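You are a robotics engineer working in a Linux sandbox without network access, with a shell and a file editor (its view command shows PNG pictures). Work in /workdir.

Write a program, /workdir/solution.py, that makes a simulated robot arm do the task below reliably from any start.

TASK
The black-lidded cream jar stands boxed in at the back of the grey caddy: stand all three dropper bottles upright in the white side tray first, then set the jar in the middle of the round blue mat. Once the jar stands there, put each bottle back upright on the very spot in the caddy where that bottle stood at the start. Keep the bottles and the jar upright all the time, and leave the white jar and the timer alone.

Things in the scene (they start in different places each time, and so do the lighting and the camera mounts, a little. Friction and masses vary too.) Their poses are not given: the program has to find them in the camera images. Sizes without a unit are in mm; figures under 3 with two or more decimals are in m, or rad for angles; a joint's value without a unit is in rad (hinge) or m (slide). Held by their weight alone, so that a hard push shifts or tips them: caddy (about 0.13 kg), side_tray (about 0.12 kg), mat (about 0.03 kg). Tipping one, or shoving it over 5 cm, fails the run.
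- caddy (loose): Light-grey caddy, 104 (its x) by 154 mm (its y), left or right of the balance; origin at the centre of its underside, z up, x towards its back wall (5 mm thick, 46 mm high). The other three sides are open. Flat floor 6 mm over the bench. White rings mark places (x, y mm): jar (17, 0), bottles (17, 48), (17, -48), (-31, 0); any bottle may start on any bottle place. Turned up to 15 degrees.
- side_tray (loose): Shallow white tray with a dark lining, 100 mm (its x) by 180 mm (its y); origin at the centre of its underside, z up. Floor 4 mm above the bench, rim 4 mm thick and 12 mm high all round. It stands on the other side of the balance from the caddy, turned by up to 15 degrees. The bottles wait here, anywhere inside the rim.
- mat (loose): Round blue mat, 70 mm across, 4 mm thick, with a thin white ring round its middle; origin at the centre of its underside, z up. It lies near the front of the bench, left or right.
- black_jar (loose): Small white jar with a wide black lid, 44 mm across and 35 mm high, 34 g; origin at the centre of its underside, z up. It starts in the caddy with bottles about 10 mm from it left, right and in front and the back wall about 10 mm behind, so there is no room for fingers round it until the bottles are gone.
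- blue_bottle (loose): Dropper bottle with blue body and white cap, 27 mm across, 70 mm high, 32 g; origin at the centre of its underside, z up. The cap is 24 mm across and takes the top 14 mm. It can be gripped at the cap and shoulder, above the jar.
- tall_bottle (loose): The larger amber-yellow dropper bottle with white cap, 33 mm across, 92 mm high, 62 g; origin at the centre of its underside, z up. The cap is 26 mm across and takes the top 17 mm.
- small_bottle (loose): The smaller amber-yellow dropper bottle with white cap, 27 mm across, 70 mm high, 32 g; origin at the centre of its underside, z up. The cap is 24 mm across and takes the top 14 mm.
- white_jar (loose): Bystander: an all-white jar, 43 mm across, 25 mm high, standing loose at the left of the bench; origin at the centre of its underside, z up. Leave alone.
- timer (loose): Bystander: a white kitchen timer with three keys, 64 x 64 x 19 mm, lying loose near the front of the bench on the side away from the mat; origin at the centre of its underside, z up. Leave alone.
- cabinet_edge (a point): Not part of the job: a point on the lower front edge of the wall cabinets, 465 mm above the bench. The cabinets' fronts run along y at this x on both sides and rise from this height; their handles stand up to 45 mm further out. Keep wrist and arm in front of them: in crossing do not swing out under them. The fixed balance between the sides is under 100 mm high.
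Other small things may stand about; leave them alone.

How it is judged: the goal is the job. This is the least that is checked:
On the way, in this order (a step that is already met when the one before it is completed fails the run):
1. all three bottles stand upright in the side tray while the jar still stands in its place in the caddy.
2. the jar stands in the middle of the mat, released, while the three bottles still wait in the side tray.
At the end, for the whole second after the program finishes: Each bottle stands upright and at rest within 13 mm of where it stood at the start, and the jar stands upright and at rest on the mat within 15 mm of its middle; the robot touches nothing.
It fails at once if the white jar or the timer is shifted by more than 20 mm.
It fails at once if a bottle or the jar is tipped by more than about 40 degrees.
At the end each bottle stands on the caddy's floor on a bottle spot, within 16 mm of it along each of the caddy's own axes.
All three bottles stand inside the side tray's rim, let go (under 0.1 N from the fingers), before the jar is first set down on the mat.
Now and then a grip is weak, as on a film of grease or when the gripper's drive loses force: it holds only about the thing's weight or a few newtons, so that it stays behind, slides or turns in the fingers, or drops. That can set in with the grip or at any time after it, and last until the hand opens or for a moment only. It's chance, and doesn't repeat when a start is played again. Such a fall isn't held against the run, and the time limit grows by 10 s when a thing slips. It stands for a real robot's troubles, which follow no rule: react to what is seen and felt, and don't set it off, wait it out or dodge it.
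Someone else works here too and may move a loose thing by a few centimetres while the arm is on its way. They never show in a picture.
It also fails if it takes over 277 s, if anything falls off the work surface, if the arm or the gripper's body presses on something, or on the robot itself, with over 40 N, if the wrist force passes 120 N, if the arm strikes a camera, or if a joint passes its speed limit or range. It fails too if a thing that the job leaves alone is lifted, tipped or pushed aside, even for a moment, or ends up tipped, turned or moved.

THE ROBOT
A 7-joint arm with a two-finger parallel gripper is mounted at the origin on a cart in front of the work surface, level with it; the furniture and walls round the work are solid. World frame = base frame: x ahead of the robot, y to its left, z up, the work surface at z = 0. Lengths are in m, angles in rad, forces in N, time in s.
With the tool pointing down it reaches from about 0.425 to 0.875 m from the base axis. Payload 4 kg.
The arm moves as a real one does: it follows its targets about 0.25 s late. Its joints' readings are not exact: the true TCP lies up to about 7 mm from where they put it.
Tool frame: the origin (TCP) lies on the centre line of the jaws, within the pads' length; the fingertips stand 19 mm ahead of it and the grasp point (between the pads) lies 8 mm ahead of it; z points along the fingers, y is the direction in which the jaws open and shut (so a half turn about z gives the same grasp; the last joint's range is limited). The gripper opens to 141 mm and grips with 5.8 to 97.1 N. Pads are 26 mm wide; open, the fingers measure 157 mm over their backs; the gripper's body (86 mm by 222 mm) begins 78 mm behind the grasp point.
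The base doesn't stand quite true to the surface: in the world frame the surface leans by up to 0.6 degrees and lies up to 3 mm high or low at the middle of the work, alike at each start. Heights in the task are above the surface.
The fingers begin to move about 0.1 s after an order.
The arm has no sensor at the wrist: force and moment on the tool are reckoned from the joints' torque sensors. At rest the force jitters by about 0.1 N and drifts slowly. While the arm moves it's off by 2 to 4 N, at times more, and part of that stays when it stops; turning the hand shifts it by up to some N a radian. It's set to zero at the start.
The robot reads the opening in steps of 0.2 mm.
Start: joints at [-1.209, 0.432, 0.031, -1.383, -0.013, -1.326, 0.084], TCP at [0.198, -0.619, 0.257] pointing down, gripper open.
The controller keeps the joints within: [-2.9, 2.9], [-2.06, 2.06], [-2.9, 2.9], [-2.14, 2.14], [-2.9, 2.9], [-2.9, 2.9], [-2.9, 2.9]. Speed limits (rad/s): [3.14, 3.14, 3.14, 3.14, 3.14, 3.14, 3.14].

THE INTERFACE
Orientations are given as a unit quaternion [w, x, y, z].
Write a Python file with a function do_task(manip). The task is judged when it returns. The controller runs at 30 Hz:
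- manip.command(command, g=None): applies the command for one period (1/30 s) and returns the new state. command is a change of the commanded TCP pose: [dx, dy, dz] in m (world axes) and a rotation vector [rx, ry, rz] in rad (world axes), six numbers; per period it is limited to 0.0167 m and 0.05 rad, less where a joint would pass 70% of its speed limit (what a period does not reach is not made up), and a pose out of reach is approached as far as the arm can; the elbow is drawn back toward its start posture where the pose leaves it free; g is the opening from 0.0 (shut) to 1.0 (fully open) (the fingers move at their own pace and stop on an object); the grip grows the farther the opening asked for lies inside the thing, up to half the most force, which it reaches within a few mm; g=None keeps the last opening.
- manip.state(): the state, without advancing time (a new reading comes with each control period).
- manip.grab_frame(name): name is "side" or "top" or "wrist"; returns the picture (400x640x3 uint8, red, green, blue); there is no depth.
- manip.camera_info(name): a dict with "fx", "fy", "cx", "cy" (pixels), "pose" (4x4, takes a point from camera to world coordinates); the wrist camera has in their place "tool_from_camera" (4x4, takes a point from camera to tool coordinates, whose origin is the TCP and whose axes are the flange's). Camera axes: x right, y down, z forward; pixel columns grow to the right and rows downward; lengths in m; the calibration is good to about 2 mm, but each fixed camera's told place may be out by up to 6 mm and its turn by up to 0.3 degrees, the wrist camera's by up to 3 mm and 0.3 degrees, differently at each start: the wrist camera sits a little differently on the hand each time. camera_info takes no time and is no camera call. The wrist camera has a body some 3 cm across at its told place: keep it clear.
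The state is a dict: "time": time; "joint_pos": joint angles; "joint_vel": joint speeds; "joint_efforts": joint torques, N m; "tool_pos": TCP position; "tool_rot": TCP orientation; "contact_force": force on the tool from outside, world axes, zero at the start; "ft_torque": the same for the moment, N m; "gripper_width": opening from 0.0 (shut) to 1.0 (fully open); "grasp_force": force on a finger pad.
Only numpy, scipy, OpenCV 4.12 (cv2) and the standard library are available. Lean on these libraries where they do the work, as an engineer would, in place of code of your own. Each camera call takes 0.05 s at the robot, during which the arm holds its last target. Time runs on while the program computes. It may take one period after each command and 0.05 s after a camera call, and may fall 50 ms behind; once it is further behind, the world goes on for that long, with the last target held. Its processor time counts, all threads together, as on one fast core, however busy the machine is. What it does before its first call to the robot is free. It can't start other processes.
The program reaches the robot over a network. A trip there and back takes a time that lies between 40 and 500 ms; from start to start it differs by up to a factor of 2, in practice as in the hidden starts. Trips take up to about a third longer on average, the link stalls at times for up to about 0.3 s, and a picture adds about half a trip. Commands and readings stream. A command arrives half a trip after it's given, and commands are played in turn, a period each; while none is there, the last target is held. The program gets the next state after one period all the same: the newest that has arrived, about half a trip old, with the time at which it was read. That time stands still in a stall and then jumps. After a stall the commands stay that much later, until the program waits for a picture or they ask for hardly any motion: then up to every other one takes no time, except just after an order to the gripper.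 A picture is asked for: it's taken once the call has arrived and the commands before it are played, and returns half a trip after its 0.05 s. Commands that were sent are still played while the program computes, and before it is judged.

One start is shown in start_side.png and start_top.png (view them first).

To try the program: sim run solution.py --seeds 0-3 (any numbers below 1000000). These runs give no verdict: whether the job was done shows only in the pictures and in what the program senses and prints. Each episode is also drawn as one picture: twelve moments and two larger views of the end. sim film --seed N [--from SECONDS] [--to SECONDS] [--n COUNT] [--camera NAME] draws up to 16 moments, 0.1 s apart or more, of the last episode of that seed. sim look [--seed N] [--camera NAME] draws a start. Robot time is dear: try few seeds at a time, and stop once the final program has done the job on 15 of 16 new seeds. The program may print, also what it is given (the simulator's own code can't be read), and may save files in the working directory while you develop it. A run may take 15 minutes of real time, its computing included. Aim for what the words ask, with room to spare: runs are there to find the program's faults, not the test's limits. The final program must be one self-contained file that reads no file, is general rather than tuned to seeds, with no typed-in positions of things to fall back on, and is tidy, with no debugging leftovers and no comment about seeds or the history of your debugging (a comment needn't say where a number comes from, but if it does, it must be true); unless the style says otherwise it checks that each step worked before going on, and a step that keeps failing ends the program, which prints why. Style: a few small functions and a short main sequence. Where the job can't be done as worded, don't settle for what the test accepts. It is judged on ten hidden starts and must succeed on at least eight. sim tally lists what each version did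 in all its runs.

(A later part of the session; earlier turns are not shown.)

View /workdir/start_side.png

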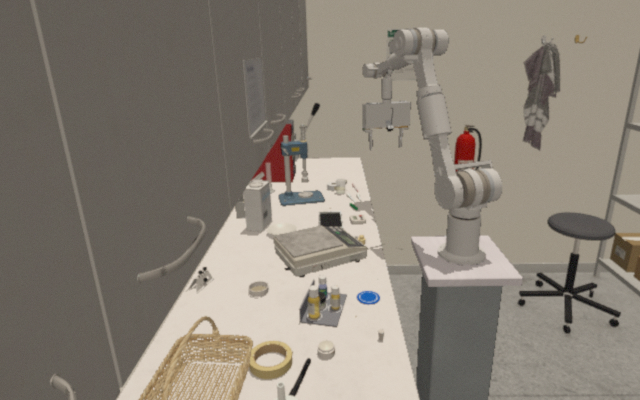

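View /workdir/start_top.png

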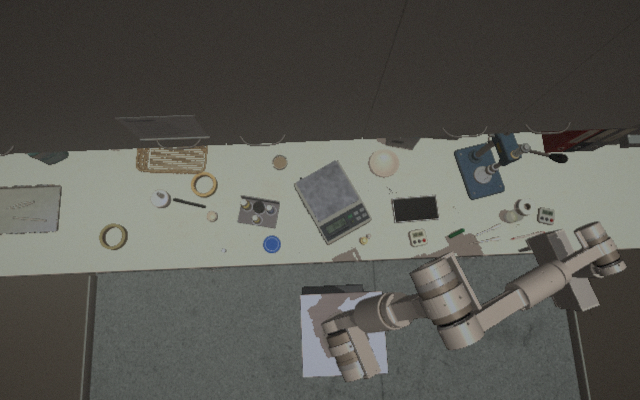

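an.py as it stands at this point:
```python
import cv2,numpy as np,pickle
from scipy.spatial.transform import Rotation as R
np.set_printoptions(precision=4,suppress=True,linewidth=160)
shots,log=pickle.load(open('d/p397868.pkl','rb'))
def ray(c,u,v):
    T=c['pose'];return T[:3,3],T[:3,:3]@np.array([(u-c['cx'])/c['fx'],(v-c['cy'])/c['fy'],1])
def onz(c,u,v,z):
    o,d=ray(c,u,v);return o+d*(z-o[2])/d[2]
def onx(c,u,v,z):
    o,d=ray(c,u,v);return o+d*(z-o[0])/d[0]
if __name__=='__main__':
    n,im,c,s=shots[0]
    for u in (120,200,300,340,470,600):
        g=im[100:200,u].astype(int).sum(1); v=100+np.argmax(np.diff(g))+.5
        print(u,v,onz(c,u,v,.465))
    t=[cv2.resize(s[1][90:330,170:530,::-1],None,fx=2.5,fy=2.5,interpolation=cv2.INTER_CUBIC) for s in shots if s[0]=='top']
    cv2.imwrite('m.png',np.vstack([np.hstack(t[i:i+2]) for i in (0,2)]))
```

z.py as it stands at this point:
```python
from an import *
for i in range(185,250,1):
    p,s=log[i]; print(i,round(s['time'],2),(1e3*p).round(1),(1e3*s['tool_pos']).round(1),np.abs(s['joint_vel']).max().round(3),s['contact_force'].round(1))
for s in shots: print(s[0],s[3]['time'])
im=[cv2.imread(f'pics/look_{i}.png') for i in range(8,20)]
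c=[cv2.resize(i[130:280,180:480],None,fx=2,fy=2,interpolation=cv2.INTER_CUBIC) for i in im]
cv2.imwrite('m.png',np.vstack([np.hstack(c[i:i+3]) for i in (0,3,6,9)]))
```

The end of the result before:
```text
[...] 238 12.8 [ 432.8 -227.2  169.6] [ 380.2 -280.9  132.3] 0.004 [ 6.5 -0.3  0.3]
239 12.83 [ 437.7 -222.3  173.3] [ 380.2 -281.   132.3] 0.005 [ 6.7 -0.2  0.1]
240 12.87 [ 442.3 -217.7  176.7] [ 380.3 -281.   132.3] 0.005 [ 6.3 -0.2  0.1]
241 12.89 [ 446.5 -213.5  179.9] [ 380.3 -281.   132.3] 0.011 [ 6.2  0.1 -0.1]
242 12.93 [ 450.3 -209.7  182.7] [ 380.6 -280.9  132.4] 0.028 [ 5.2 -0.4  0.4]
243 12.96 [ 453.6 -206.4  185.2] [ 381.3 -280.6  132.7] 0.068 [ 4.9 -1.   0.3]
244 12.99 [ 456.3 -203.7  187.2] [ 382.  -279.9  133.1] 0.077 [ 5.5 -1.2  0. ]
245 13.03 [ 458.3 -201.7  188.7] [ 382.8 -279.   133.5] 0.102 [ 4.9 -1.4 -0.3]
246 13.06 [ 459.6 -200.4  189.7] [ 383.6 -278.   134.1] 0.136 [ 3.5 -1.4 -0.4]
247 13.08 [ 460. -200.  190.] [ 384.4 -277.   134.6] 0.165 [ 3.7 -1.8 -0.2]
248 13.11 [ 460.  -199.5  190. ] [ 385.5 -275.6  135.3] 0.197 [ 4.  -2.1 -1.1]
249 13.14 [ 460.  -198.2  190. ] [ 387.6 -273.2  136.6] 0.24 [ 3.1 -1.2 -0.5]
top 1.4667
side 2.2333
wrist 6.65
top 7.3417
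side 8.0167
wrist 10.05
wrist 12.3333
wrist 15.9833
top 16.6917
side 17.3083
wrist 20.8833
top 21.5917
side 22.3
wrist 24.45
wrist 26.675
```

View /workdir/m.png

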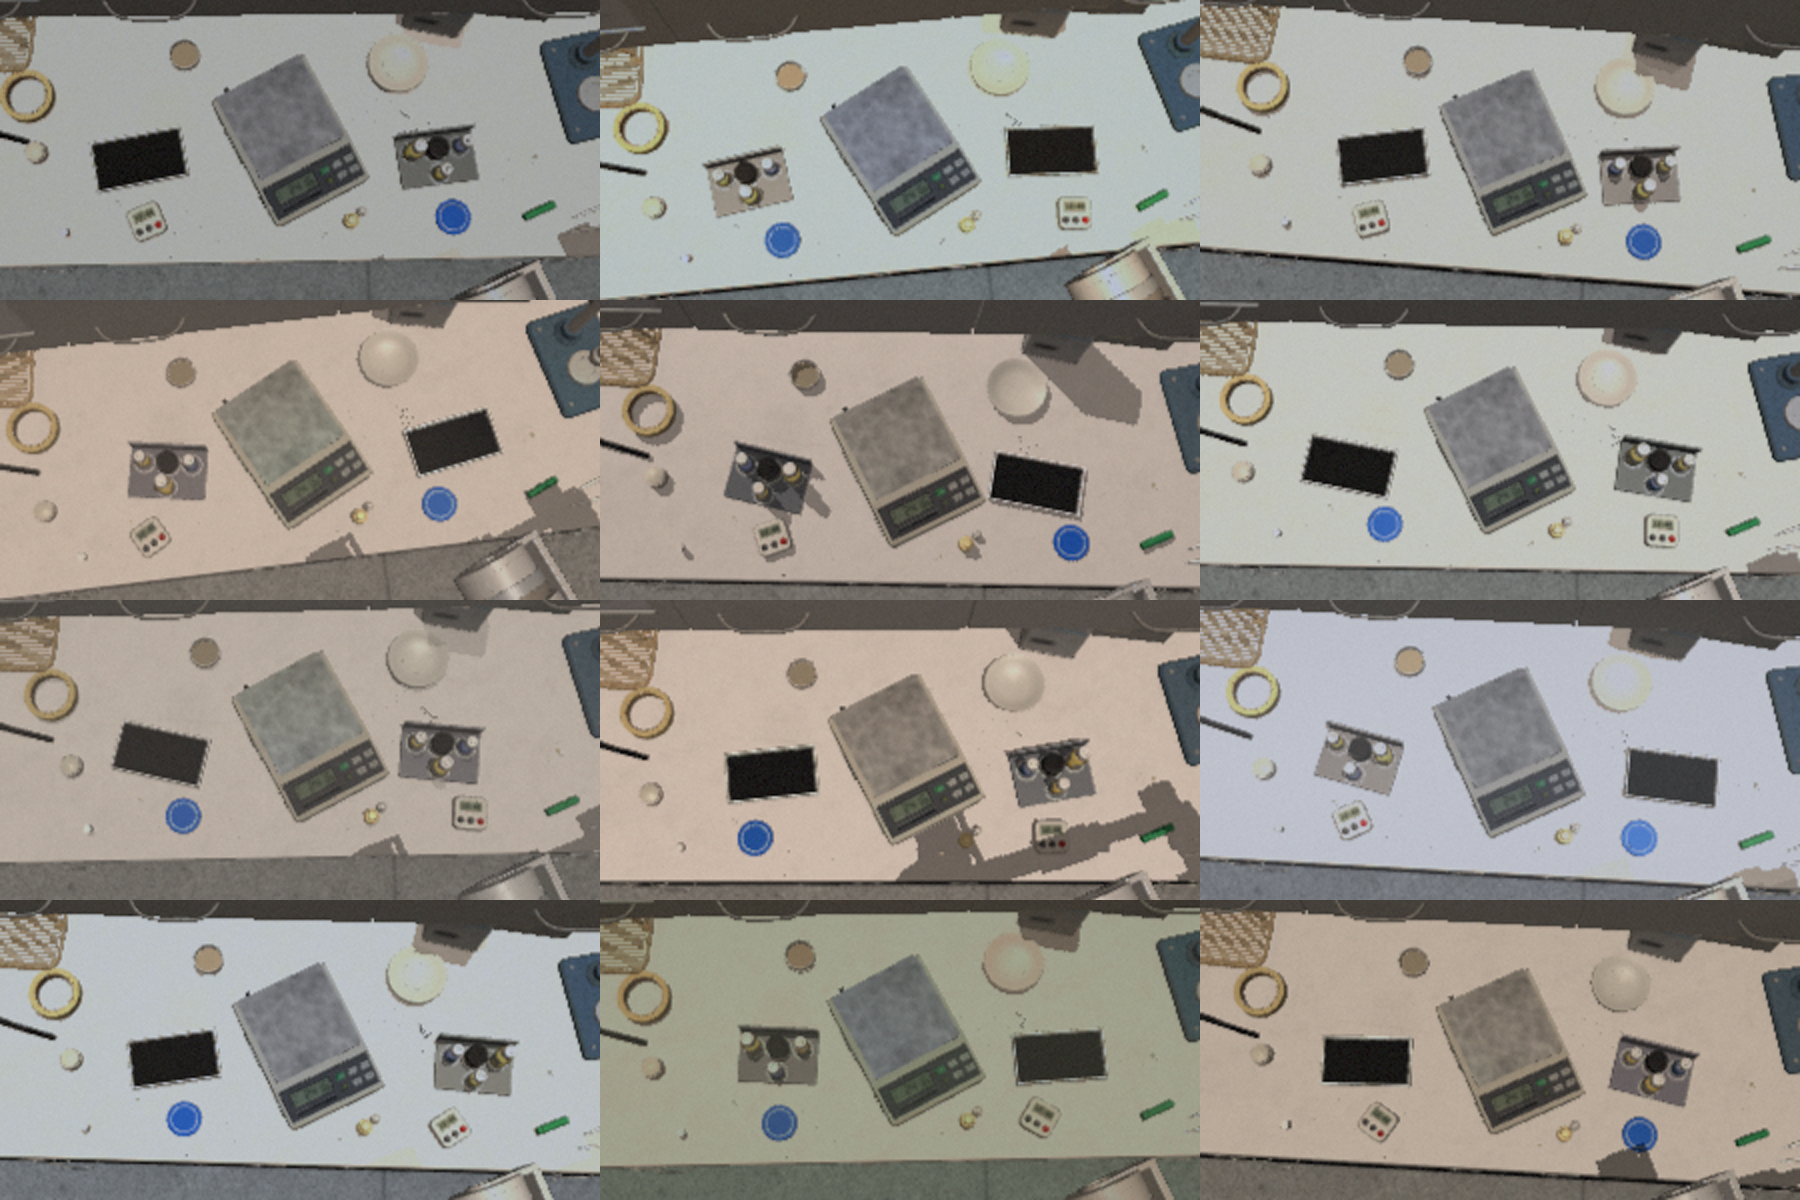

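```bash
cd /workdir; cat > vis.py <<'E'
from collections import namedtuple

import cv2
import numpy as np
from scipy.optimize import least_squares
from scipy.spatial.transform import Rotation

cv2.setNumThreads(1)

# ---------------------------------------------------------------- the things
# A pose is [x, y, z, yaw]. An outline is a level set of points with unit normals that
# point to the brighter side in `channel`, or that cross a thin bright line.
Outline = namedtuple("Outline", "points normals height channel is_line")
Item = namedtuple("Item", "name outline height radius grip_depth colour")


def brightness(rgb):
    return np.log(rgb.max(-1) + 10)


def whiteness(rgb):
    return np.log(rgb.min(-1) + 10)


def blueness(rgb):
    return np.log((rgb[..., 2] + 10) / (rgb[..., 0] + 10))


def circle(radius, centre=(0, 0), sign=1):
    angles = np.linspace(0, 2 * np.pi, 48, endpoint=False)
    normals = np.c_[np.cos(angles), np.sin(angles)]
    return np.c_[centre + radius * normals, sign * normals]


def rectangle(size_x, size_y):
    half, along = np.array([size_x, size_y]) / 2, np.linspace(-0.9, 0.9, 24)
    return np.array([[*(half * (normal + t * normal[::-1])), *normal]
                     for normal in np.array([[1, 0], [-1, 0], [0, 1], [0, -1]]) for t in along])


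def outline(shapes, height, channel, is_line=False):
    rows = np.vstack(shapes)
    return Outline(rows[:, :2], rows[:, 2:], height, channel, is_line)


JAR_SPOT = np.array([0.017, 0.0])
BOTTLE_SPOTS = np.array([[0.017, 0.048], [0.017, -0.048], [-0.031, 0.0]])

CADDY_SHAPE = outline([rectangle(0.104, 0.154), circle(0.022, JAR_SPOT)], 0.015, brightness)
CADDY_RINGS = outline([circle(0.0255, JAR_SPOT)] + [circle(0.0200, s) for s in BOTTLE_SPOTS],
                      0.006, whiteness, is_line=True)
TRAY_LINING = outline([rectangle(0.088, 0.168)], 0.004, brightness)
MAT_EDGE = outline([circle(0.035, sign=-1)], 0.004, blueness)


def bottle(name, height, radius, cap_radius, colour):
    return Item(name, outline([circle(cap_radius, sign=-1)], height, whiteness),
                height, radius, 0.026, colour)


BOTTLES = [bottle("tall bottle", 0.092, 0.0165, 0.013, "amber"),
           bottle("small bottle", 0.070, 0.0135, 0.012, "amber"),
           bottle("blue bottle", 0.070, 0.0135, 0.012, "blue")]
JAR = Item("jar", outline([circle(0.022)], 0.031, brightness), 0.035, 0.022, 0.024, None)


def turned(xy, yaw):
    c, s = np.cos(yaw), np.sin(yaw)
    return np.asarray(xy) @ np.array([[c, s], [-s, c]])


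def at_height(xy, z):
    return np.concatenate([xy, np.full(xy.shape[:-1] + (1,), z)], -1)


# ---------------------------------------------------------------- seeing
class View:
    """A picture together with the pose of the camera that took it."""

    def __init__(self, image, info, pose):
        self.image = image.astype(np.float32)
        self.focal = np.array([info["fx"], info["fy"]])
        self.centre = np.array([info["cx"], info["cy"]])
        self.axes, self.origin = pose[:3, :3], pose[:3, 3]

    def colours(self, points):
        """Colours seen at a two-dimensional array of world points."""
        local = (points - self.origin) @ self.axes
        pixels = local[..., :2] / local[..., 2:] * self.focal + self.centre
        return cv2.remap(self.image, pixels.astype(np.float32), None, cv2.INTER_LINEAR,
                         borderMode=cv2.BORDER_REPLICATE)

    def slide(self, points, z):
        """Where the lines of sight through the points meet the height z."""
        rays = points - self.origin
        return self.origin[:2] + rays[:, :2] * (z - self.origin[2]) / rays[:, 2:]


def features(plan, model):
    """Thin bright lines, or gradients, with strong contrasts levelled off."""
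    grey = model.channel(plan)
    if model.is_line:
        lines = cv2.morphologyEx(grey, cv2.MORPH_TOPHAT, np.ones((5, 5)))
        return (lines / (lines + 0.2))[..., None]
    slope = np.dstack(np.gradient(cv2.GaussianBlur(grey, (3, 3), 0.6)))
    return slope / (np.linalg.norm(slope, axis=2, keepdims=True) + 0.05)


def match(view, model, guess, reach, turns=(0,), step=0.001, count=1):
    """The best matches of an outline in a plan view round a guessed pose: (score, pose)."""
    size = int(np.linalg.norm(model.points, axis=1).max() / step) + 4
    cells = (np.broadcast_to(reach, 2) / step).astype(int)
    grid = np.mgrid[-cells[0] - size:cells[0] + size + 1, -cells[1] - size:cells[1] + size + 1]
    ground = at_height(guess[:2] + step * grid.transpose(1, 2, 0), guess[2] + model.height)
    seen = features(view.colours(ground), model)
    scores = []
    for turn in turns:
        template = np.zeros((2 * size + 1, 2 * size + 1, seen.shape[2]), np.float32)
        index = np.rint(turned(model.points, guess[3] + turn) / step).astype(int) + size
        template[tuple(index.T)] = 1 if model.is_line else turned(model.normals, guess[3] + turn)
        template = cv2.GaussianBlur(template / len(index), (5, 5), 0.7)
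        scores.append(cv2.matchTemplate(seen, template, cv2.TM_CCOEFF))
    scores, found = np.array(scores), []
    for _ in range(count):
        k, i, j = np.unravel_index(scores.argmax(), scores.shape)
        shift = [(i - cells[0]) * step, (j - cells[1]) * step, 0, turns[k]]
        found.append((scores[k, i, j], guess + shift))
        scores[:, max(i - 6, 0):i + 7, max(j - 6, 0):j + 7] = -1
    return found


def refine(view, model, pose, free):
    """Fit the first `free` pose values to the picture: (share of outline seen, pose)."""
    pose = pose.copy()
    for span in (16, 8):
        offsets = 0.00025 * np.arange(-span - 6, span + 7)
        points = pose[:2] + turned(model.points, pose[3])
        normals = turned(model.normals, pose[3])
        probes = at_height(points[:, None] + offsets[:, None] * normals[:, None],
                           pose[2] + model.height)
        profile = cv2.blur(model.channel(view.colours(probes)), (3, 1))
        if model.is_line:
            contrast = profile[:, 6:-6] - np.maximum(profile[:, :-12], profile[:, 12:])
        else:
            linear = np.exp(profile)
            contrast = (linear[:, 9:-3] - linear[:, 3:-9]) / linear.mean(1, keepdims=True)
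        clear = contrast.max(1) > 0.08
        if clear.sum() < 12:
            return 0.0, pose
        hits = probes[np.arange(len(probes)), contrast.argmax(1) + 6][clear]

        def misfit(values):
            p = np.r_[values, pose[free:]]
            local = turned(view.slide(hits, p[2] + model.height) - p[:2], -p[3])
            return 1000 * ((local - model.points[clear]) * model.normals[clear]).sum(1)

        fit = least_squares(misfit, pose[:free], loss="cauchy", f_scale=0.5, x_scale="jac",
                            ftol=1e-4, max_nfev=15)
        pose[:free] = fit.x
    return (np.abs(fit.fun) < 1).sum() / len(model.points), pose


def body_colour(view, item, pose):
    """Share of the bottle's upper body, on the camera's side, that shows its colour."""
    towards = view.origin[:2] - pose[:2]
    angles = np.arctan2(towards[1], towards[0]) + np.linspace(-0.9, 0.9, 7)
    ring = pose[:2] + 0.9 * item.radius * np.c_[np.cos(angles), np.sin(angles)]
    body = np.array([at_height(ring, pose[2] + f * item.height) for f in (0.5, 0.57, 0.64, 0.71)])
    red, green, blue = view.colours(body).T + 5
    return np.mean(blue > 1.25 * red if item.colour == "blue" else green > 1.5 * blue)
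E
cat > tv.py <<'E'
from an import *
from vis import *
import time
def mk(n,im,c,s):
    if n!='wrist': return View(im,c,c['pose'])
    T=np.eye(4);q=s['tool_rot'];T[:3,:3]=R.from_quat([q[1],q[2],q[3],q[0]]).as_matrix();T[:3,3]=s['tool_pos']
    return View(im,c,T@c['tool_from_camera'])
turns=np.radians(np.arange(-18,19,3))
if __name__=='__main__':
    v=mk(*shots[0])
    for i in [1,2,3,4,5,6]+list(range(8,20)):
        v2=View(cv2.imread(f'pics/look_{i}.png')[...,::-1],shots[0][2],np.array([[-0.0044, -0.9782,  0.2076,  0.212 ],[-1.    ,  0.0028, -0.008 ,  0.1057],[ 0.0072, -0.2076, -0.9782,  1.5561]]))
        t=time.time();o=[]
        for m,tt in((TRAY_LINING,turns[::2]),(CADDY_SHAPE,turns[::2]),(MAT_EDGE,(0,))):
            r=match(v2,m,np.array([.45,0,0,0]),(.14,.45),tt,.003,2);o.append('%.2f/%.2f %s'%(r[0][0],r[1][0],r[0][1][[0,1,3]].round(2)))
        print(i,*o,round(time.time()-t,2))
    W=[mk(*s) for s in shots if s[0]=='wrist']
    for w in W[:3]:
        t=time.time()
        r=match(w,CADDY_RINGS,np.array([.47,-.28,0,0]),.05,turns,count=2); q,p=refine(w,CADDY_RINGS,r[0][1],4);print(r,q,p,time.time()-t)
        for it in BOTTLES+[JAR]:
            for sc,g in match(w,it.outline,p+[0,0,.006,0],.09,count=4):
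                q,g=refine(w,it.outline,g,2); print('   ',it.name,'%.2f %.2f %.2f'%(sc,q,body_colour(w,it,g)),turned(g[:2]-p[:2],-p[3])*1e3)
    for w in W[4:]:
        r=match(w,TRAY_LINING,np.array([.47,.3,0,0]),.05,turns,count=2);print(r,refine(w,TRAY_LINING,r[0][1],4))
        r=match(w,MAT_EDGE,np.array([.36,.27,0,0]),.05,count=2);print(r,refine(w,MAT_EDGE,r[0][1],3))
E
python3 tv.py
```

```text
1 0.87/0.42 [0.5  0.34 0.  ] 0.66/0.46 [ 0.51 -0.26  0.21] 0.81/0.31 [ 0.39 -0.24  0.  ] 0.45
2 0.87/0.41 [ 0.51 -0.24 -0.21] 0.66/0.42 [ 0.49  0.28 -0.21] 0.78/0.29 [ 0.38 -0.26  0.  ] 0.36
3 0.84/0.41 [ 0.49  0.28 -0.1 ] 0.56/0.42 [ 0.5  -0.28  0.  ] 0.77/0.25 [0.37 0.28 0.  ] 0.37
4 0.86/0.41 [0.45 0.29 0.21] 0.56/0.41 [ 0.48 -0.28  0.  ] 0.77/0.27 [0.33 0.26 0.  ] 0.4
5 0.86/0.41 [ 0.48  0.32 -0.21] 0.62/0.44 [ 0.49 -0.27 -0.1 ] 0.77/0.26 [0.36 0.31 0.  ] 0.38
6 0.81/0.37 [ 0.5  -0.25 -0.1 ] 0.59/0.39 [ 0.51  0.29 -0.1 ] 0.76/0.22 [ 0.37 -0.22  0.  ] 0.42
8 0.86/0.42 [0.5  0.36 0.21] 0.62/0.42 [ 0.5  -0.23  0.1 ] 0.80/0.26 [ 0.38 -0.26  0.  ] 0.37
9 0.86/0.42 [ 0.52 -0.26  0.  ] 0.57/0.45 [0.45 0.33 0.21] 0.76/0.28 [0.34 0.27 0.  ] 0.36
10 0.86/0.49 [0.51 0.27 0.1 ] 0.60/0.46 [ 0.46 -0.24  0.  ] 0.77/0.26 [ 0.34 -0.24  0.  ] 0.38
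11 0.84/0.39 [ 0.53 -0.27  0.31] 0.64/0.40 [0.47 0.3  0.  ] 0.77/0.24 [ 0.41 -0.24  0.  ] 0.42
12 0.88/0.47 [ 0.45 -0.23 -0.21] 0.67/0.42 [ 0.46  0.3  -0.21] 0.82/0.28 [ 0.33 -0.29  0.  ] 0.36
13 0.87/0.41 [ 0.49  0.34 -0.21] 0.64/0.45 [ 0.48 -0.27 -0.21] 0.78/0.25 [0.37 0.26 0.  ] 0.37
14 0.82/0.42 [ 0.51  0.32 -0.21] 0.58/0.37 [ 0.51 -0.24 -0.1 ] 0.77/0.25 [0.39 0.27 0.  ] 0.36
15 0.88/0.42 [0.47 0.29 0.1 ] 0.61/0.46 [ 0.47 -0.26  0.1 ] 0.79/0.29 [0.34 0.32 0.  ] 0.36
16 0.80/0.40 [ 0.46 -0.3  -0.1 ] 0.55/0.37 [ 0.5   0.32 -0.31] 0.75/0.21 [ 0.34 -0.23  0.  ] 0.37
17 0.85/0.41 [0.5  0.29 0.1 ] 0.60/0.45 [ 0.48 -0.3  -0.1 ] 0.79/0.28 [0.38 0.26 0.  ] 0.37
18 0.79/0.38 [ 0.5  -0.28  0.1 ] 0.54/0.39 [0.5  0.28 0.  ] 0.76/0.24 [0.38 0.27 0.  ] 0.37
19 0.86/0.46 [0.5 0.3 0. ] 0.68/0.48 [ 0.47 -0.26 -0.31] 0.80/0.28 [ 0.35 -0.23  0.  ] 0.37
[(np.float32(0.29448166), array([ 0.469 , -0.296 ,  0.    , -0.0524])), (np.float32(0.12699704), array([ 0.467 , -0.304 ,  0.    , -0.3142]))] 0.53125 [ 0.4684 -0.2959 -0.0027 -0.0401] 0.19550871849060059
    tall bottle 0.46 0.46 0.00 [-32.2887  26.4161]
    tall bottle 0.36 0.29 0.00 [-63.2229 -82.8924]
    tall bottle 0.35 0.38 1.00 [ 19.8042 -48.0059]
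    tall bottle 0.33 0.33 0.00 [-31.3945  36.7392]
    small bottle 0.65 0.65 0.46 [ 16.369  -52.2352]
    small bottle 0.47 0.52 0.86 [16.6964 47.7937]
    small bottle 0.46 0.54 0.00 [-43.5242  24.1274]
    small bottle 0.40 0.44 0.89 [ 20.31   -46.3034]
    blue bottle 0.65 0.65 0.00 [ 16.369  -52.2352]
    blue bottle 0.47 0.52 0.00 [16.6964 47.7937]
    blue bottle 0.46 0.54 0.00 [-43.5242  24.1274]
    blue bottle 0.40 0.44 0.00 [ 20.31   -46.3034]
    jar 0.77 0.71 0.00 [18.2536  1.3271]
    jar 0.38 0.27 0.07 [-20.1447 -46.2547]
    jar 0.29 0.23 0.00 [-18.5547 -38.012 ]
    jar 0.28 0.27 0.00 [-18.6332  51.4372]
[(np.float32(0.30600575), array([ 0.469 , -0.298 ,  0.    , -0.0524])), (np.float32(0.12201724), array([ 0.476 , -0.3   ,  0.    ,  0.1047]))] 0.5520833333333334 [ 0.4682 -0.2978 -0.0035 -0.0448] 0.16934418678283691
    tall bottle 0.44 0.40 0.00 [-23.5554  37.4813]
    tall bottle 0.44 0.52 0.00 [-23.9153  23.8581]
    tall bottle 0.42 0.35 0.00 [-29.7708 -12.767 ]
    tall bottle 0.41 0.40 0.00 [-22.9552  30.1645]
    small bottle 0.51 0.60 0.43 [ 14.7944 -54.2006]
    small bottle 0.42 0.40 0.96 [17.0518 47.5758]
    small bottle 0.39 0.54 0.04 [ 26.3784 -39.2057]
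    small bottle 0.37 0.38 0.00 [-36.0751  27.1414]
    blue bottle 0.51 0.60 0.00 [ 14.7944 -54.2006]
    blue bottle 0.42 0.40 0.00 [17.0518 47.5758]
    blue bottle 0.39 0.54 0.00 [ 26.3784 -39.2057]
    blue bottle 0.37 0.38 0.00 [-36.0751  27.1414]
    jar 0.75 0.62 0.00 [17.8954  0.9345]
    jar 0.28 0.19 0.00 [-55.1339 -60.8511]
    jar 0.27 0.29 0.14 [-23.5007 -44.5334]
    jar 0.25 0.81 0.00 [18.1429  0.9082]
[(np.float32(0.30271715), array([ 0.468 , -0.295 ,  0.    , -0.0524])), (np.float32(0.117085665), array([ 0.467 , -0.286 ,  0.    ,  0.2618]))] 0.4739583333333333 [ 0.4684 -0.2954 -0.0018 -0.0446] 0.17267394065856934
    tall bottle 0.45 0.42 0.21 [16.6132 43.8393]
    tall bottle 0.40 0.48 1.00 [ 19.0034 -47.6597]
    tall bottle 0.35 0.44 0.00 [-90.9595   9.3565]
    tall bottle 0.32 0.35 0.07 [16.4463 30.6768]
    small bottle 0.51 0.56 0.43 [ 21.2534 -52.0932]
    small bottle 0.49 0.67 0.00 [-28.7644   0.9534]
    small bottle 0.47 0.48 0.61 [17.1587 47.9439]
    small bottle 0.35 0.42 0.11 [20.3311 33.5469]
    blue bottle 0.51 0.56 0.00 [ 21.2534 -52.0932]
    blue bottle 0.49 0.67 0.04 [-28.7644   0.9534]
    blue bottle 0.47 0.48 0.00 [17.1587 47.9439]
    blue bottle 0.35 0.42 0.00 [20.3311 33.5469]
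    jar 0.74 0.90 0.00 [16.2484  1.572 ]
    jar 0.34 0.33 0.32 [ 31.1526 -61.4877]
    jar 0.28 0.27 0.00 [-26.2833 -44.4406]
    jar 0.28 0.29 0.00 [-26.1997  50.3627]
[(np.float32(0.8167397), array([0.475 , 0.272 , 0.    , 0.2094])), (np.float32(0.50158226), array([0.477 , 0.264 , 0.    , 0.2094]))] (np.float64(0.75), array([0.4762, 0.2717, 0.0117, 0.2102]))
[(np.float32(0.5577106), array([0.353, 0.245, 0.   , 0.   ])), (np.float32(0.30605653), array([0.368, 0.241, 0.   , 0.   ]))] (np.float64(0.6875), array([ 0.3442,  0.2418, -0.0184,  0.    ]))
[(np.float32(0.7323799), array([0.476 , 0.271 , 0.    , 0.2094])), (np.float32(0.5336158), array([0.477 , 0.264 , 0.    , 0.2094]))] (np.float64(0.875), array([0.4768, 0.2721, 0.003 , 0.205 ]))
[(np.float32(0.1991636), array([0.354, 0.245, 0.   , 0.   ])), (np.float32(0.1534161), array([0.407, 0.243, 0.   , 0.   ]))] (0.0, array([0.354, 0.245, 0.   , 0.   ]))
[(np.float32(0.8019463), array([0.473 , 0.271 , 0.    , 0.2094])), (np.float32(0.51895607), array([0.474 , 0.264 , 0.    , 0.2094]))] (np.float64(0.6875), array([0.4735, 0.2718, 0.0023, 0.207 ]))
[(np.float32(0.7157062), array([0.353, 0.244, 0.   , 0.   ])), (np.float32(0.21101506), array([0.339, 0.248, 0.   , 0.   ]))] (np.float64(0.3541666666666667), array([ 0.3527,  0.2438, -0.0038,  0.    ]))
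```

```bash
cd /workdir; cat vis.py > probe.py; cat >> probe.py <<'E'
import pickle
R=Rotation
def down(y): return R.from_euler('z',y)*R.from_quat([1,0,0,0])
def rot(s): q=s['tool_rot']; return R.from_quat([q[1],q[2],q[3],q[0]])
def do_task(m):
    np.set_printoptions(precision=4,suppress=True)
    log=[];shots=[]
    s=m.state(); P=[s['tool_pos'].copy(),rot(s)]
    def cmd(c,g=None):
        s=m.command(c,g); log.append((P[0].copy(),s)); return s
    def go(p,y,g=None,T=1.2):
        d=np.array(p)-P[0]; r=(down(y)*P[1].inv()).as_rotvec()
        n=int(30*T)
        u=np.linspace(0,1,n+1);u=u**3*(10-15*u+6*u*u)
        for k in np.diff(u):
            P[0]=P[0]+d*k; cmd(np.r_[d*k,r*k],g)
        P[1]=down(y)
    def shot(names=('wrist',),n=15):
        for i in range(n): cmd(np.zeros(6))
        for n in names:
            t=m.state()['time'];im=m.grab_frame(n); s=m.state(); shots.append((n,im,m.camera_info(n),s))
        print(round(t,2),round(s['time'],2),s['tool_pos']-P[0],np.abs(s['joint_vel']).max())
    shot(('top',),0)
    v=View(shots[0][1],shots[0][2],shots[0][2]['pose'])
    turns=np.radians(np.arange(-18,19,6))
    c,t,mt=[match(v,mm,np.array([.45,0,0,0]),(.14,.45),tt,.003)[0][1] for mm,tt in((CADDY_SHAPE,turns),(TRAY_LINING,turns),(MAT_EDGE,(0,)))]
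    print(c,t,mt)
    go([.43,-.3,.2],0,T=2.2)
    go([.44,c[1],.18],c[3],T=2.5 if c[1]>0 else .8)
    go([c[0]-.03,c[1],.14],c[3],T=.8); shot()
    for s in BOTTLE_SPOTS[[0,2]]:
        go([*(c[:2]+turned(s,c[3])),.14],c[3],.5); shot()
    pickle.dump((shots,log,c),open('d/q%d.pkl'%int(shots[0][2]['pose'][0,3]*1e5),'wb'))
E
sim run probe.py --seeds 11,14,15,17; ls d
cat > z.py <<'E'
from an import *
import glob
rows=[]
for f in sorted(glob.glob('d/q*')):
    sh,_,c=pickle.load(open(f,'rb'))
    rows.append(np.hstack([cv2.resize(s[1][70:290,170:490,::-1],None,fx=2,fy=2,interpolation=cv2.INTER_CUBIC) for s in sh[1:]]))
cv2.imwrite('m.png',np.vstack(rows))
E
python3 z.py
```

View /workdir/m.png

```text
seed 11: ran (13.64 s, 0.35 s of it while the program computed)
  peaks (forces smoothed over 0.04 s; joint_speed as a share of its limit): {'wrist_N': 3.76, 'joint_speed': 0.37}
  printed:
    0.0 0.42 [-0. -0.  0.] 0.0023490921957886207
    [ 0.459   0.285   0.     -0.2094] [ 0.459  -0.243   0.     -0.2094] [ 0.345 -0.306  0.     0.   ]
    6.75 7.53 [-0.0007 -0.0015  0.0015] 0.04051743448729822
    9.22 9.84 [-0.0004 -0.0019  0.0023] 0.021371316770476163
    11.54 12.17 [-0.     -0.0014  0.0024] 0.014043881085206654
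seed 14: ran (11.61 s, 0.35 s of it while the program computed)
  peaks (forces smoothed over 0.04 s; joint_speed as a share of its limit): {'wrist_N': 1.83, 'joint_speed': 0.14}
  printed:
    0.0 0.38 [-0. -0.  0.] 0.003090106256890068
    [ 0.477  -0.264   0.      0.1047] [0.474  0.285  0.     0.1047] [0.348 0.312 0.    0.   ]
    4.99 5.53 [-0.0013 -0.0003  0.0011] 0.0376180051763124
    7.23 7.83 [-0.0006 -0.0033  0.0022] 0.0328908703013707
    9.53 10.1 [-0.     -0.001   0.0025] 0.008999097342078705
seed 15: ran (14.02 s, 0.29 s of it while the program computed)
  peaks (forces smoothed over 0.04 s; joint_speed as a share of its limit): {'wrist_N': 2.07, 'joint_speed': 0.4}
  printed:
    0.0 0.42 [-0. -0.  0.] 0.0031636940356677525
    [ 0.474   0.312   0.     -0.2094] [ 0.474  -0.306   0.     -0.1047] [ 0.351 -0.243  0.     0.   ]
    6.57 7.57 [-0.0001 -0.001   0.002 ] 0.0353618416754609
    9.18 10.07 [-0.0004 -0.0019  0.0022] 0.020927762167859302
    11.77 12.48 [ 0.     -0.0014  0.0024] 0.01607727849030859
seed 17: ran (14.04 s, 0.25 s of it while the program computed)
  peaks (forces smoothed over 0.04 s; joint_speed as a share of its limit): {'wrist_N': 2.02, 'joint_speed': 0.33}
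  printed:
    0.0 0.51 [-0. -0.  0.] 0.001857074666678035
    [ 0.471   0.267   0.     -0.1047] [ 0.462 -0.285  0.     0.   ] [0.342 0.267 0.    0.   ]
    6.76 7.59 [-0.0008 -0.0003  0.0018] 0.030235475676613496
    9.32 10.04 [-0.0001 -0.0015  0.0023] 0.019099386593096682
    11.72 12.53 [-0.     -0.0014  0.0024] 0.010845524681423541
seed 11 drawn, picture: /workdir/pics/film_8_11.png
seed 14 drawn, picture: /workdir/pics/film_8_14.png
seed 15 drawn, picture: /workdir/pics/film_8_15.png
seed 17 drawn, picture: /workdir/pics/film_8_17.png
4 run
p397868.pkl
q18815.pkl
q18933.pkl
q19192.pkl
q20907.pkl
```

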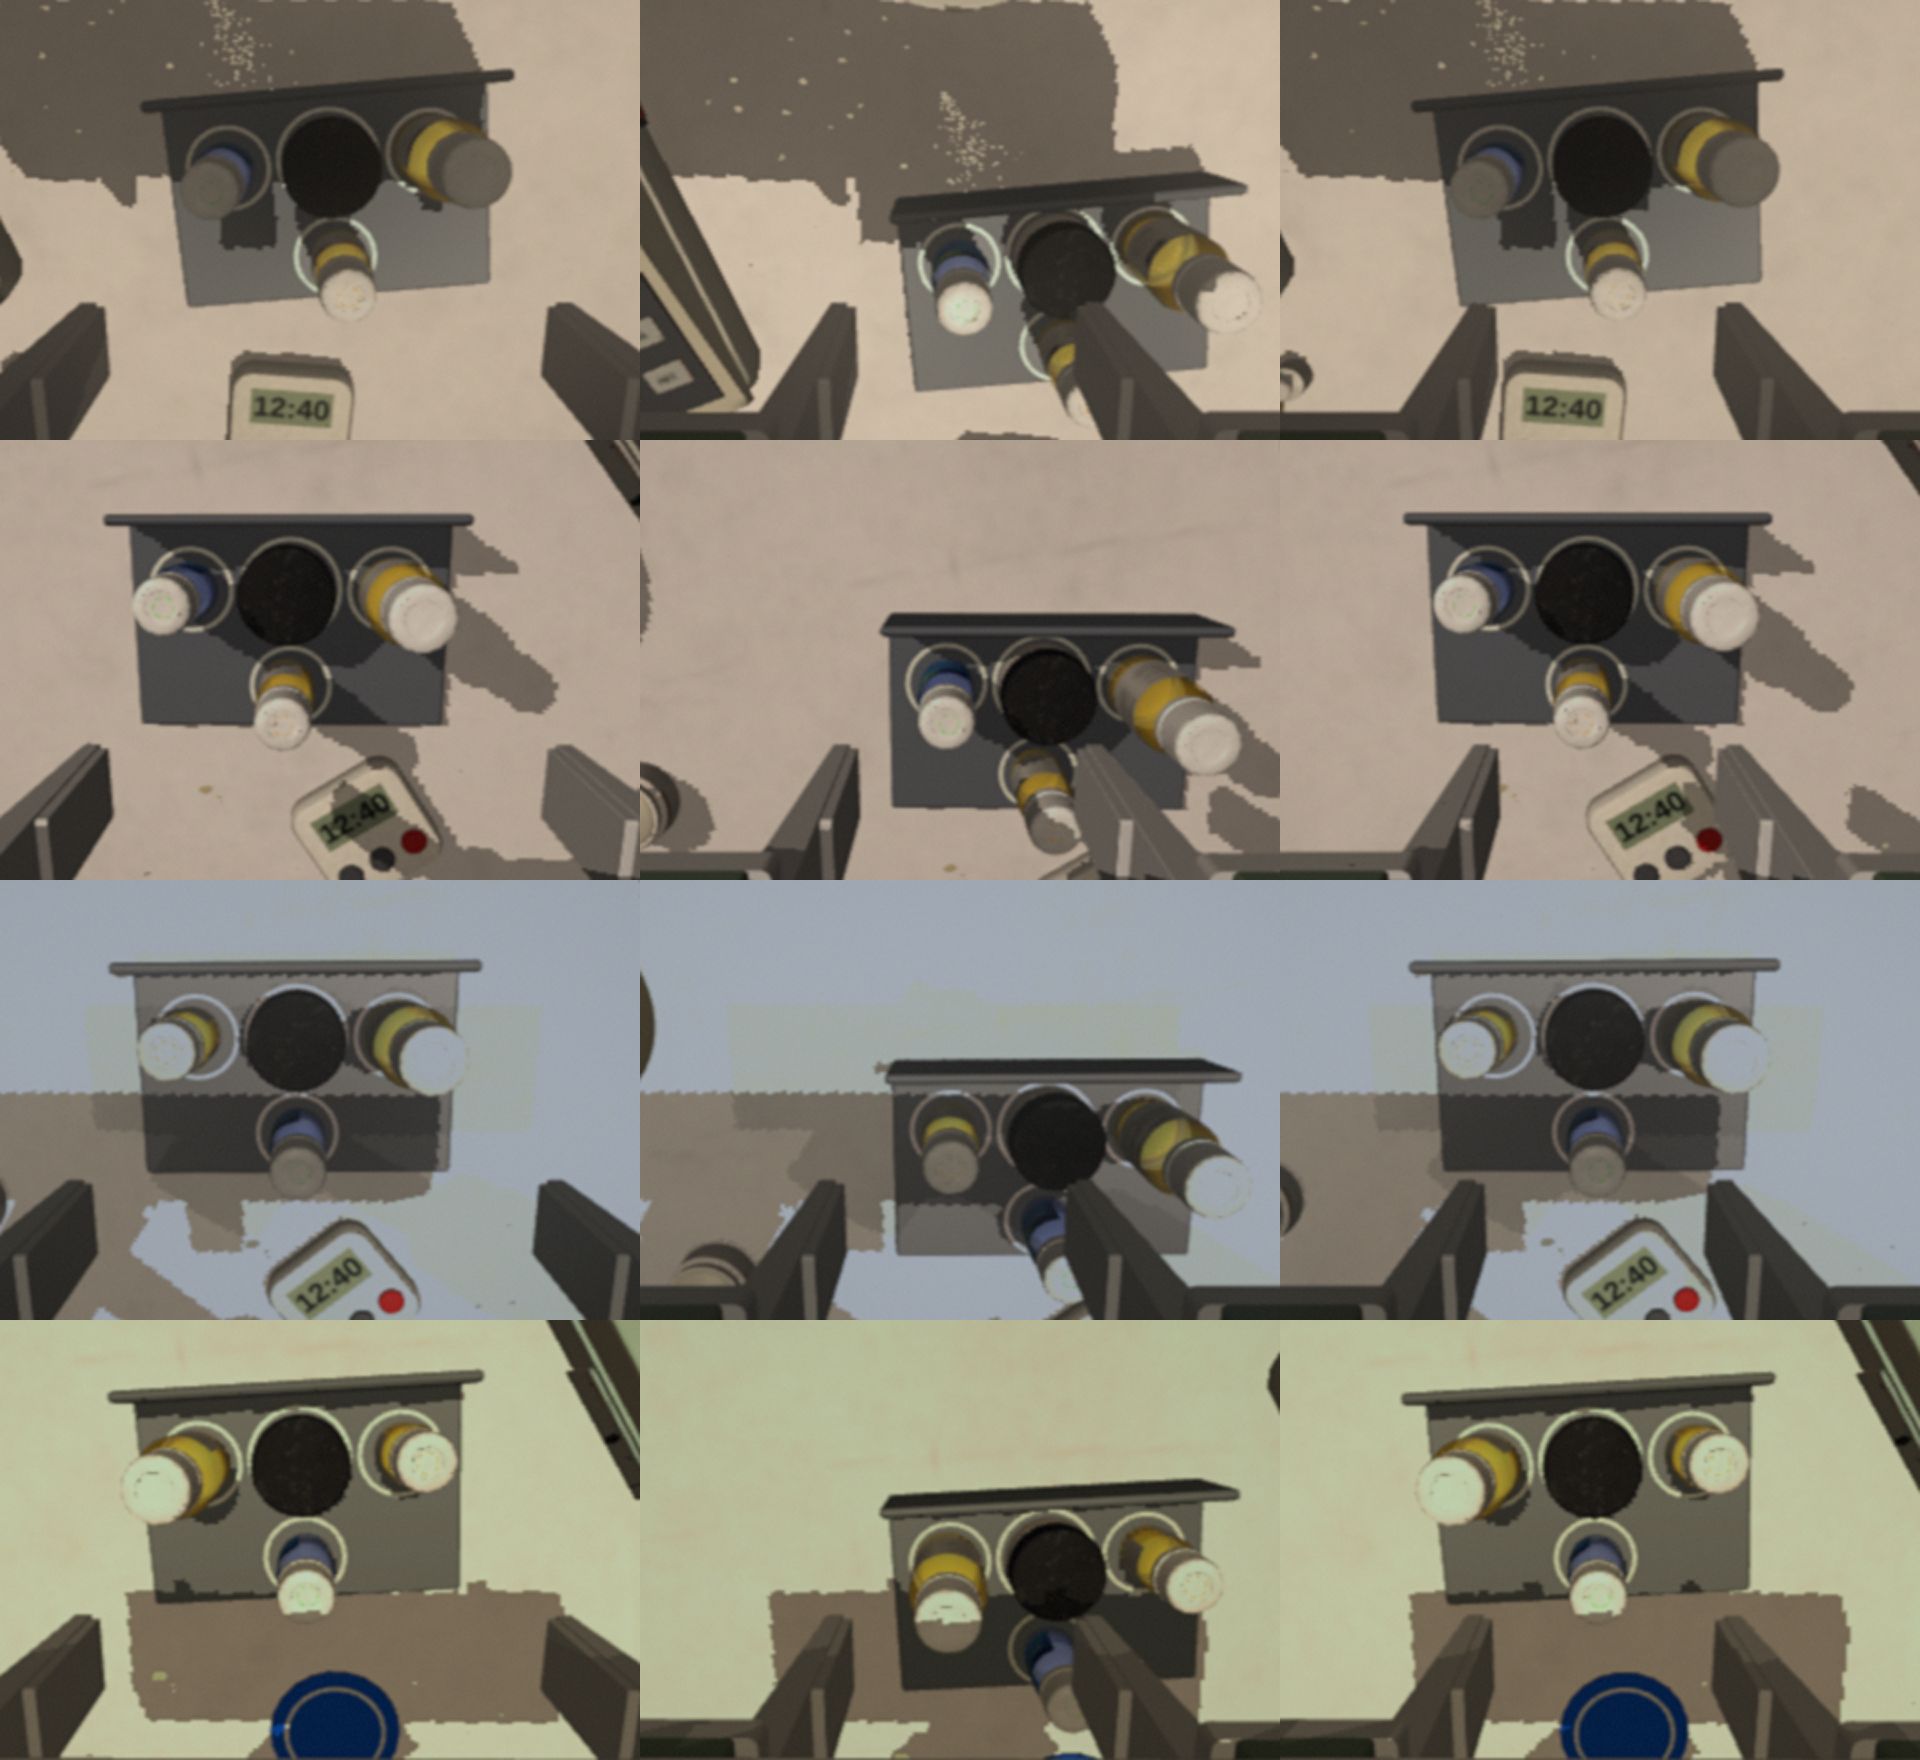

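```bash
cd /workdir; cat > z.py <<'E'
from tv import *
import glob
def px(v,P):
    l=(P-v.origin)@v.axes; return l[...,:2]/l[...,2:]*v.focal+v.centre
rows=[]
F=sorted(glob.glob('d/q*'))
for f,k,sp,b in [(0,2,1,0),(1,2,1,0),(3,2,0,0),(3,2,1,1),(2,2,0,1),(1,2,0,2),(0,2,0,2),(3,1,2,2)]:
    sh,_,c=pickle.load(open(F[f],'rb')); w=mk(*sh[k])
    r=match(w,CADDY_RINGS,c*[1,1,1,0],.05,turns); q,p=refine(w,CADDY_RINGS,r[0][1],4);print(r[0][0],q,p)
    it=BOTTLES[b]; xy=p[:2]+turned(BOTTLE_SPOTS[sp],p[3]); z=p[2]+.006
    u=px(w,np.r_[xy,z+it.height*.6]).round().astype(int)-40
    im=w.image[u[1]:u[1]+80,u[0]:u[0]+80]
    ch=np.log((im[...,0]+im[...,1]+10)/2/(im[...,2]+5))
    a=cv2.resize(im[...,::-1].astype(np.uint8),None,fx=6,fy=6,interpolation=cv2.INTER_CUBIC)
    bb=cv2.resize(np.dstack([np.clip(110+ch*120,0,255)]*3).astype(np.uint8),None,fx=6,fy=6,interpolation=cv2.INTER_CUBIC)
    cr=.013 if b==0 else .012; chh=.017 if b==0 else .014
    for rr,h,col in((it.radius,0,(0,0,255)),(cr,it.height,(0,255,0)),(cr,it.height-chh,(255,0,0)),(it.radius,it.height*.6,(255,0,255)),(.02,0,(0,255,255))):
        for P in px(w,at_height(circle(rr,xy)[:,:2],z+h)):
            for I in(a,bb): cv2.circle(I,tuple(((P-u+.5)*6).astype(int)),1,col,-1)
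    rows.append(np.hstack([a,bb]))
cv2.imwrite('m.png',np.vstack([np.hstack(rows[i:i+2]) for i in range(0,8,2)]))
E
python3 z.py
```

View /workdir/m.png

```text
0.24781704 0.4114583333333333 [ 0.4724 -0.2722 -0.0005  0.1927]
0.27128702 0.4583333333333333 [ 0.4591  0.286  -0.0043 -0.2119]
0.25331324 0.4427083333333333 [ 0.4749  0.2655 -0.0016 -0.0469]
0.25331324 0.4427083333333333 [ 0.4749  0.2655 -0.0016 -0.0469]
0.2459282 0.4166666666666667 [ 0.4717  0.3111 -0.0011 -0.2048]
0.27128702 0.4583333333333333 [ 0.4591  0.286  -0.0043 -0.2119]
0.24781704 0.4114583333333333 [ 0.4724 -0.2722 -0.0005  0.1927]
0.2964922 0.4791666666666667 [ 0.476   0.2693 -0.0008 -0.046 ]
```

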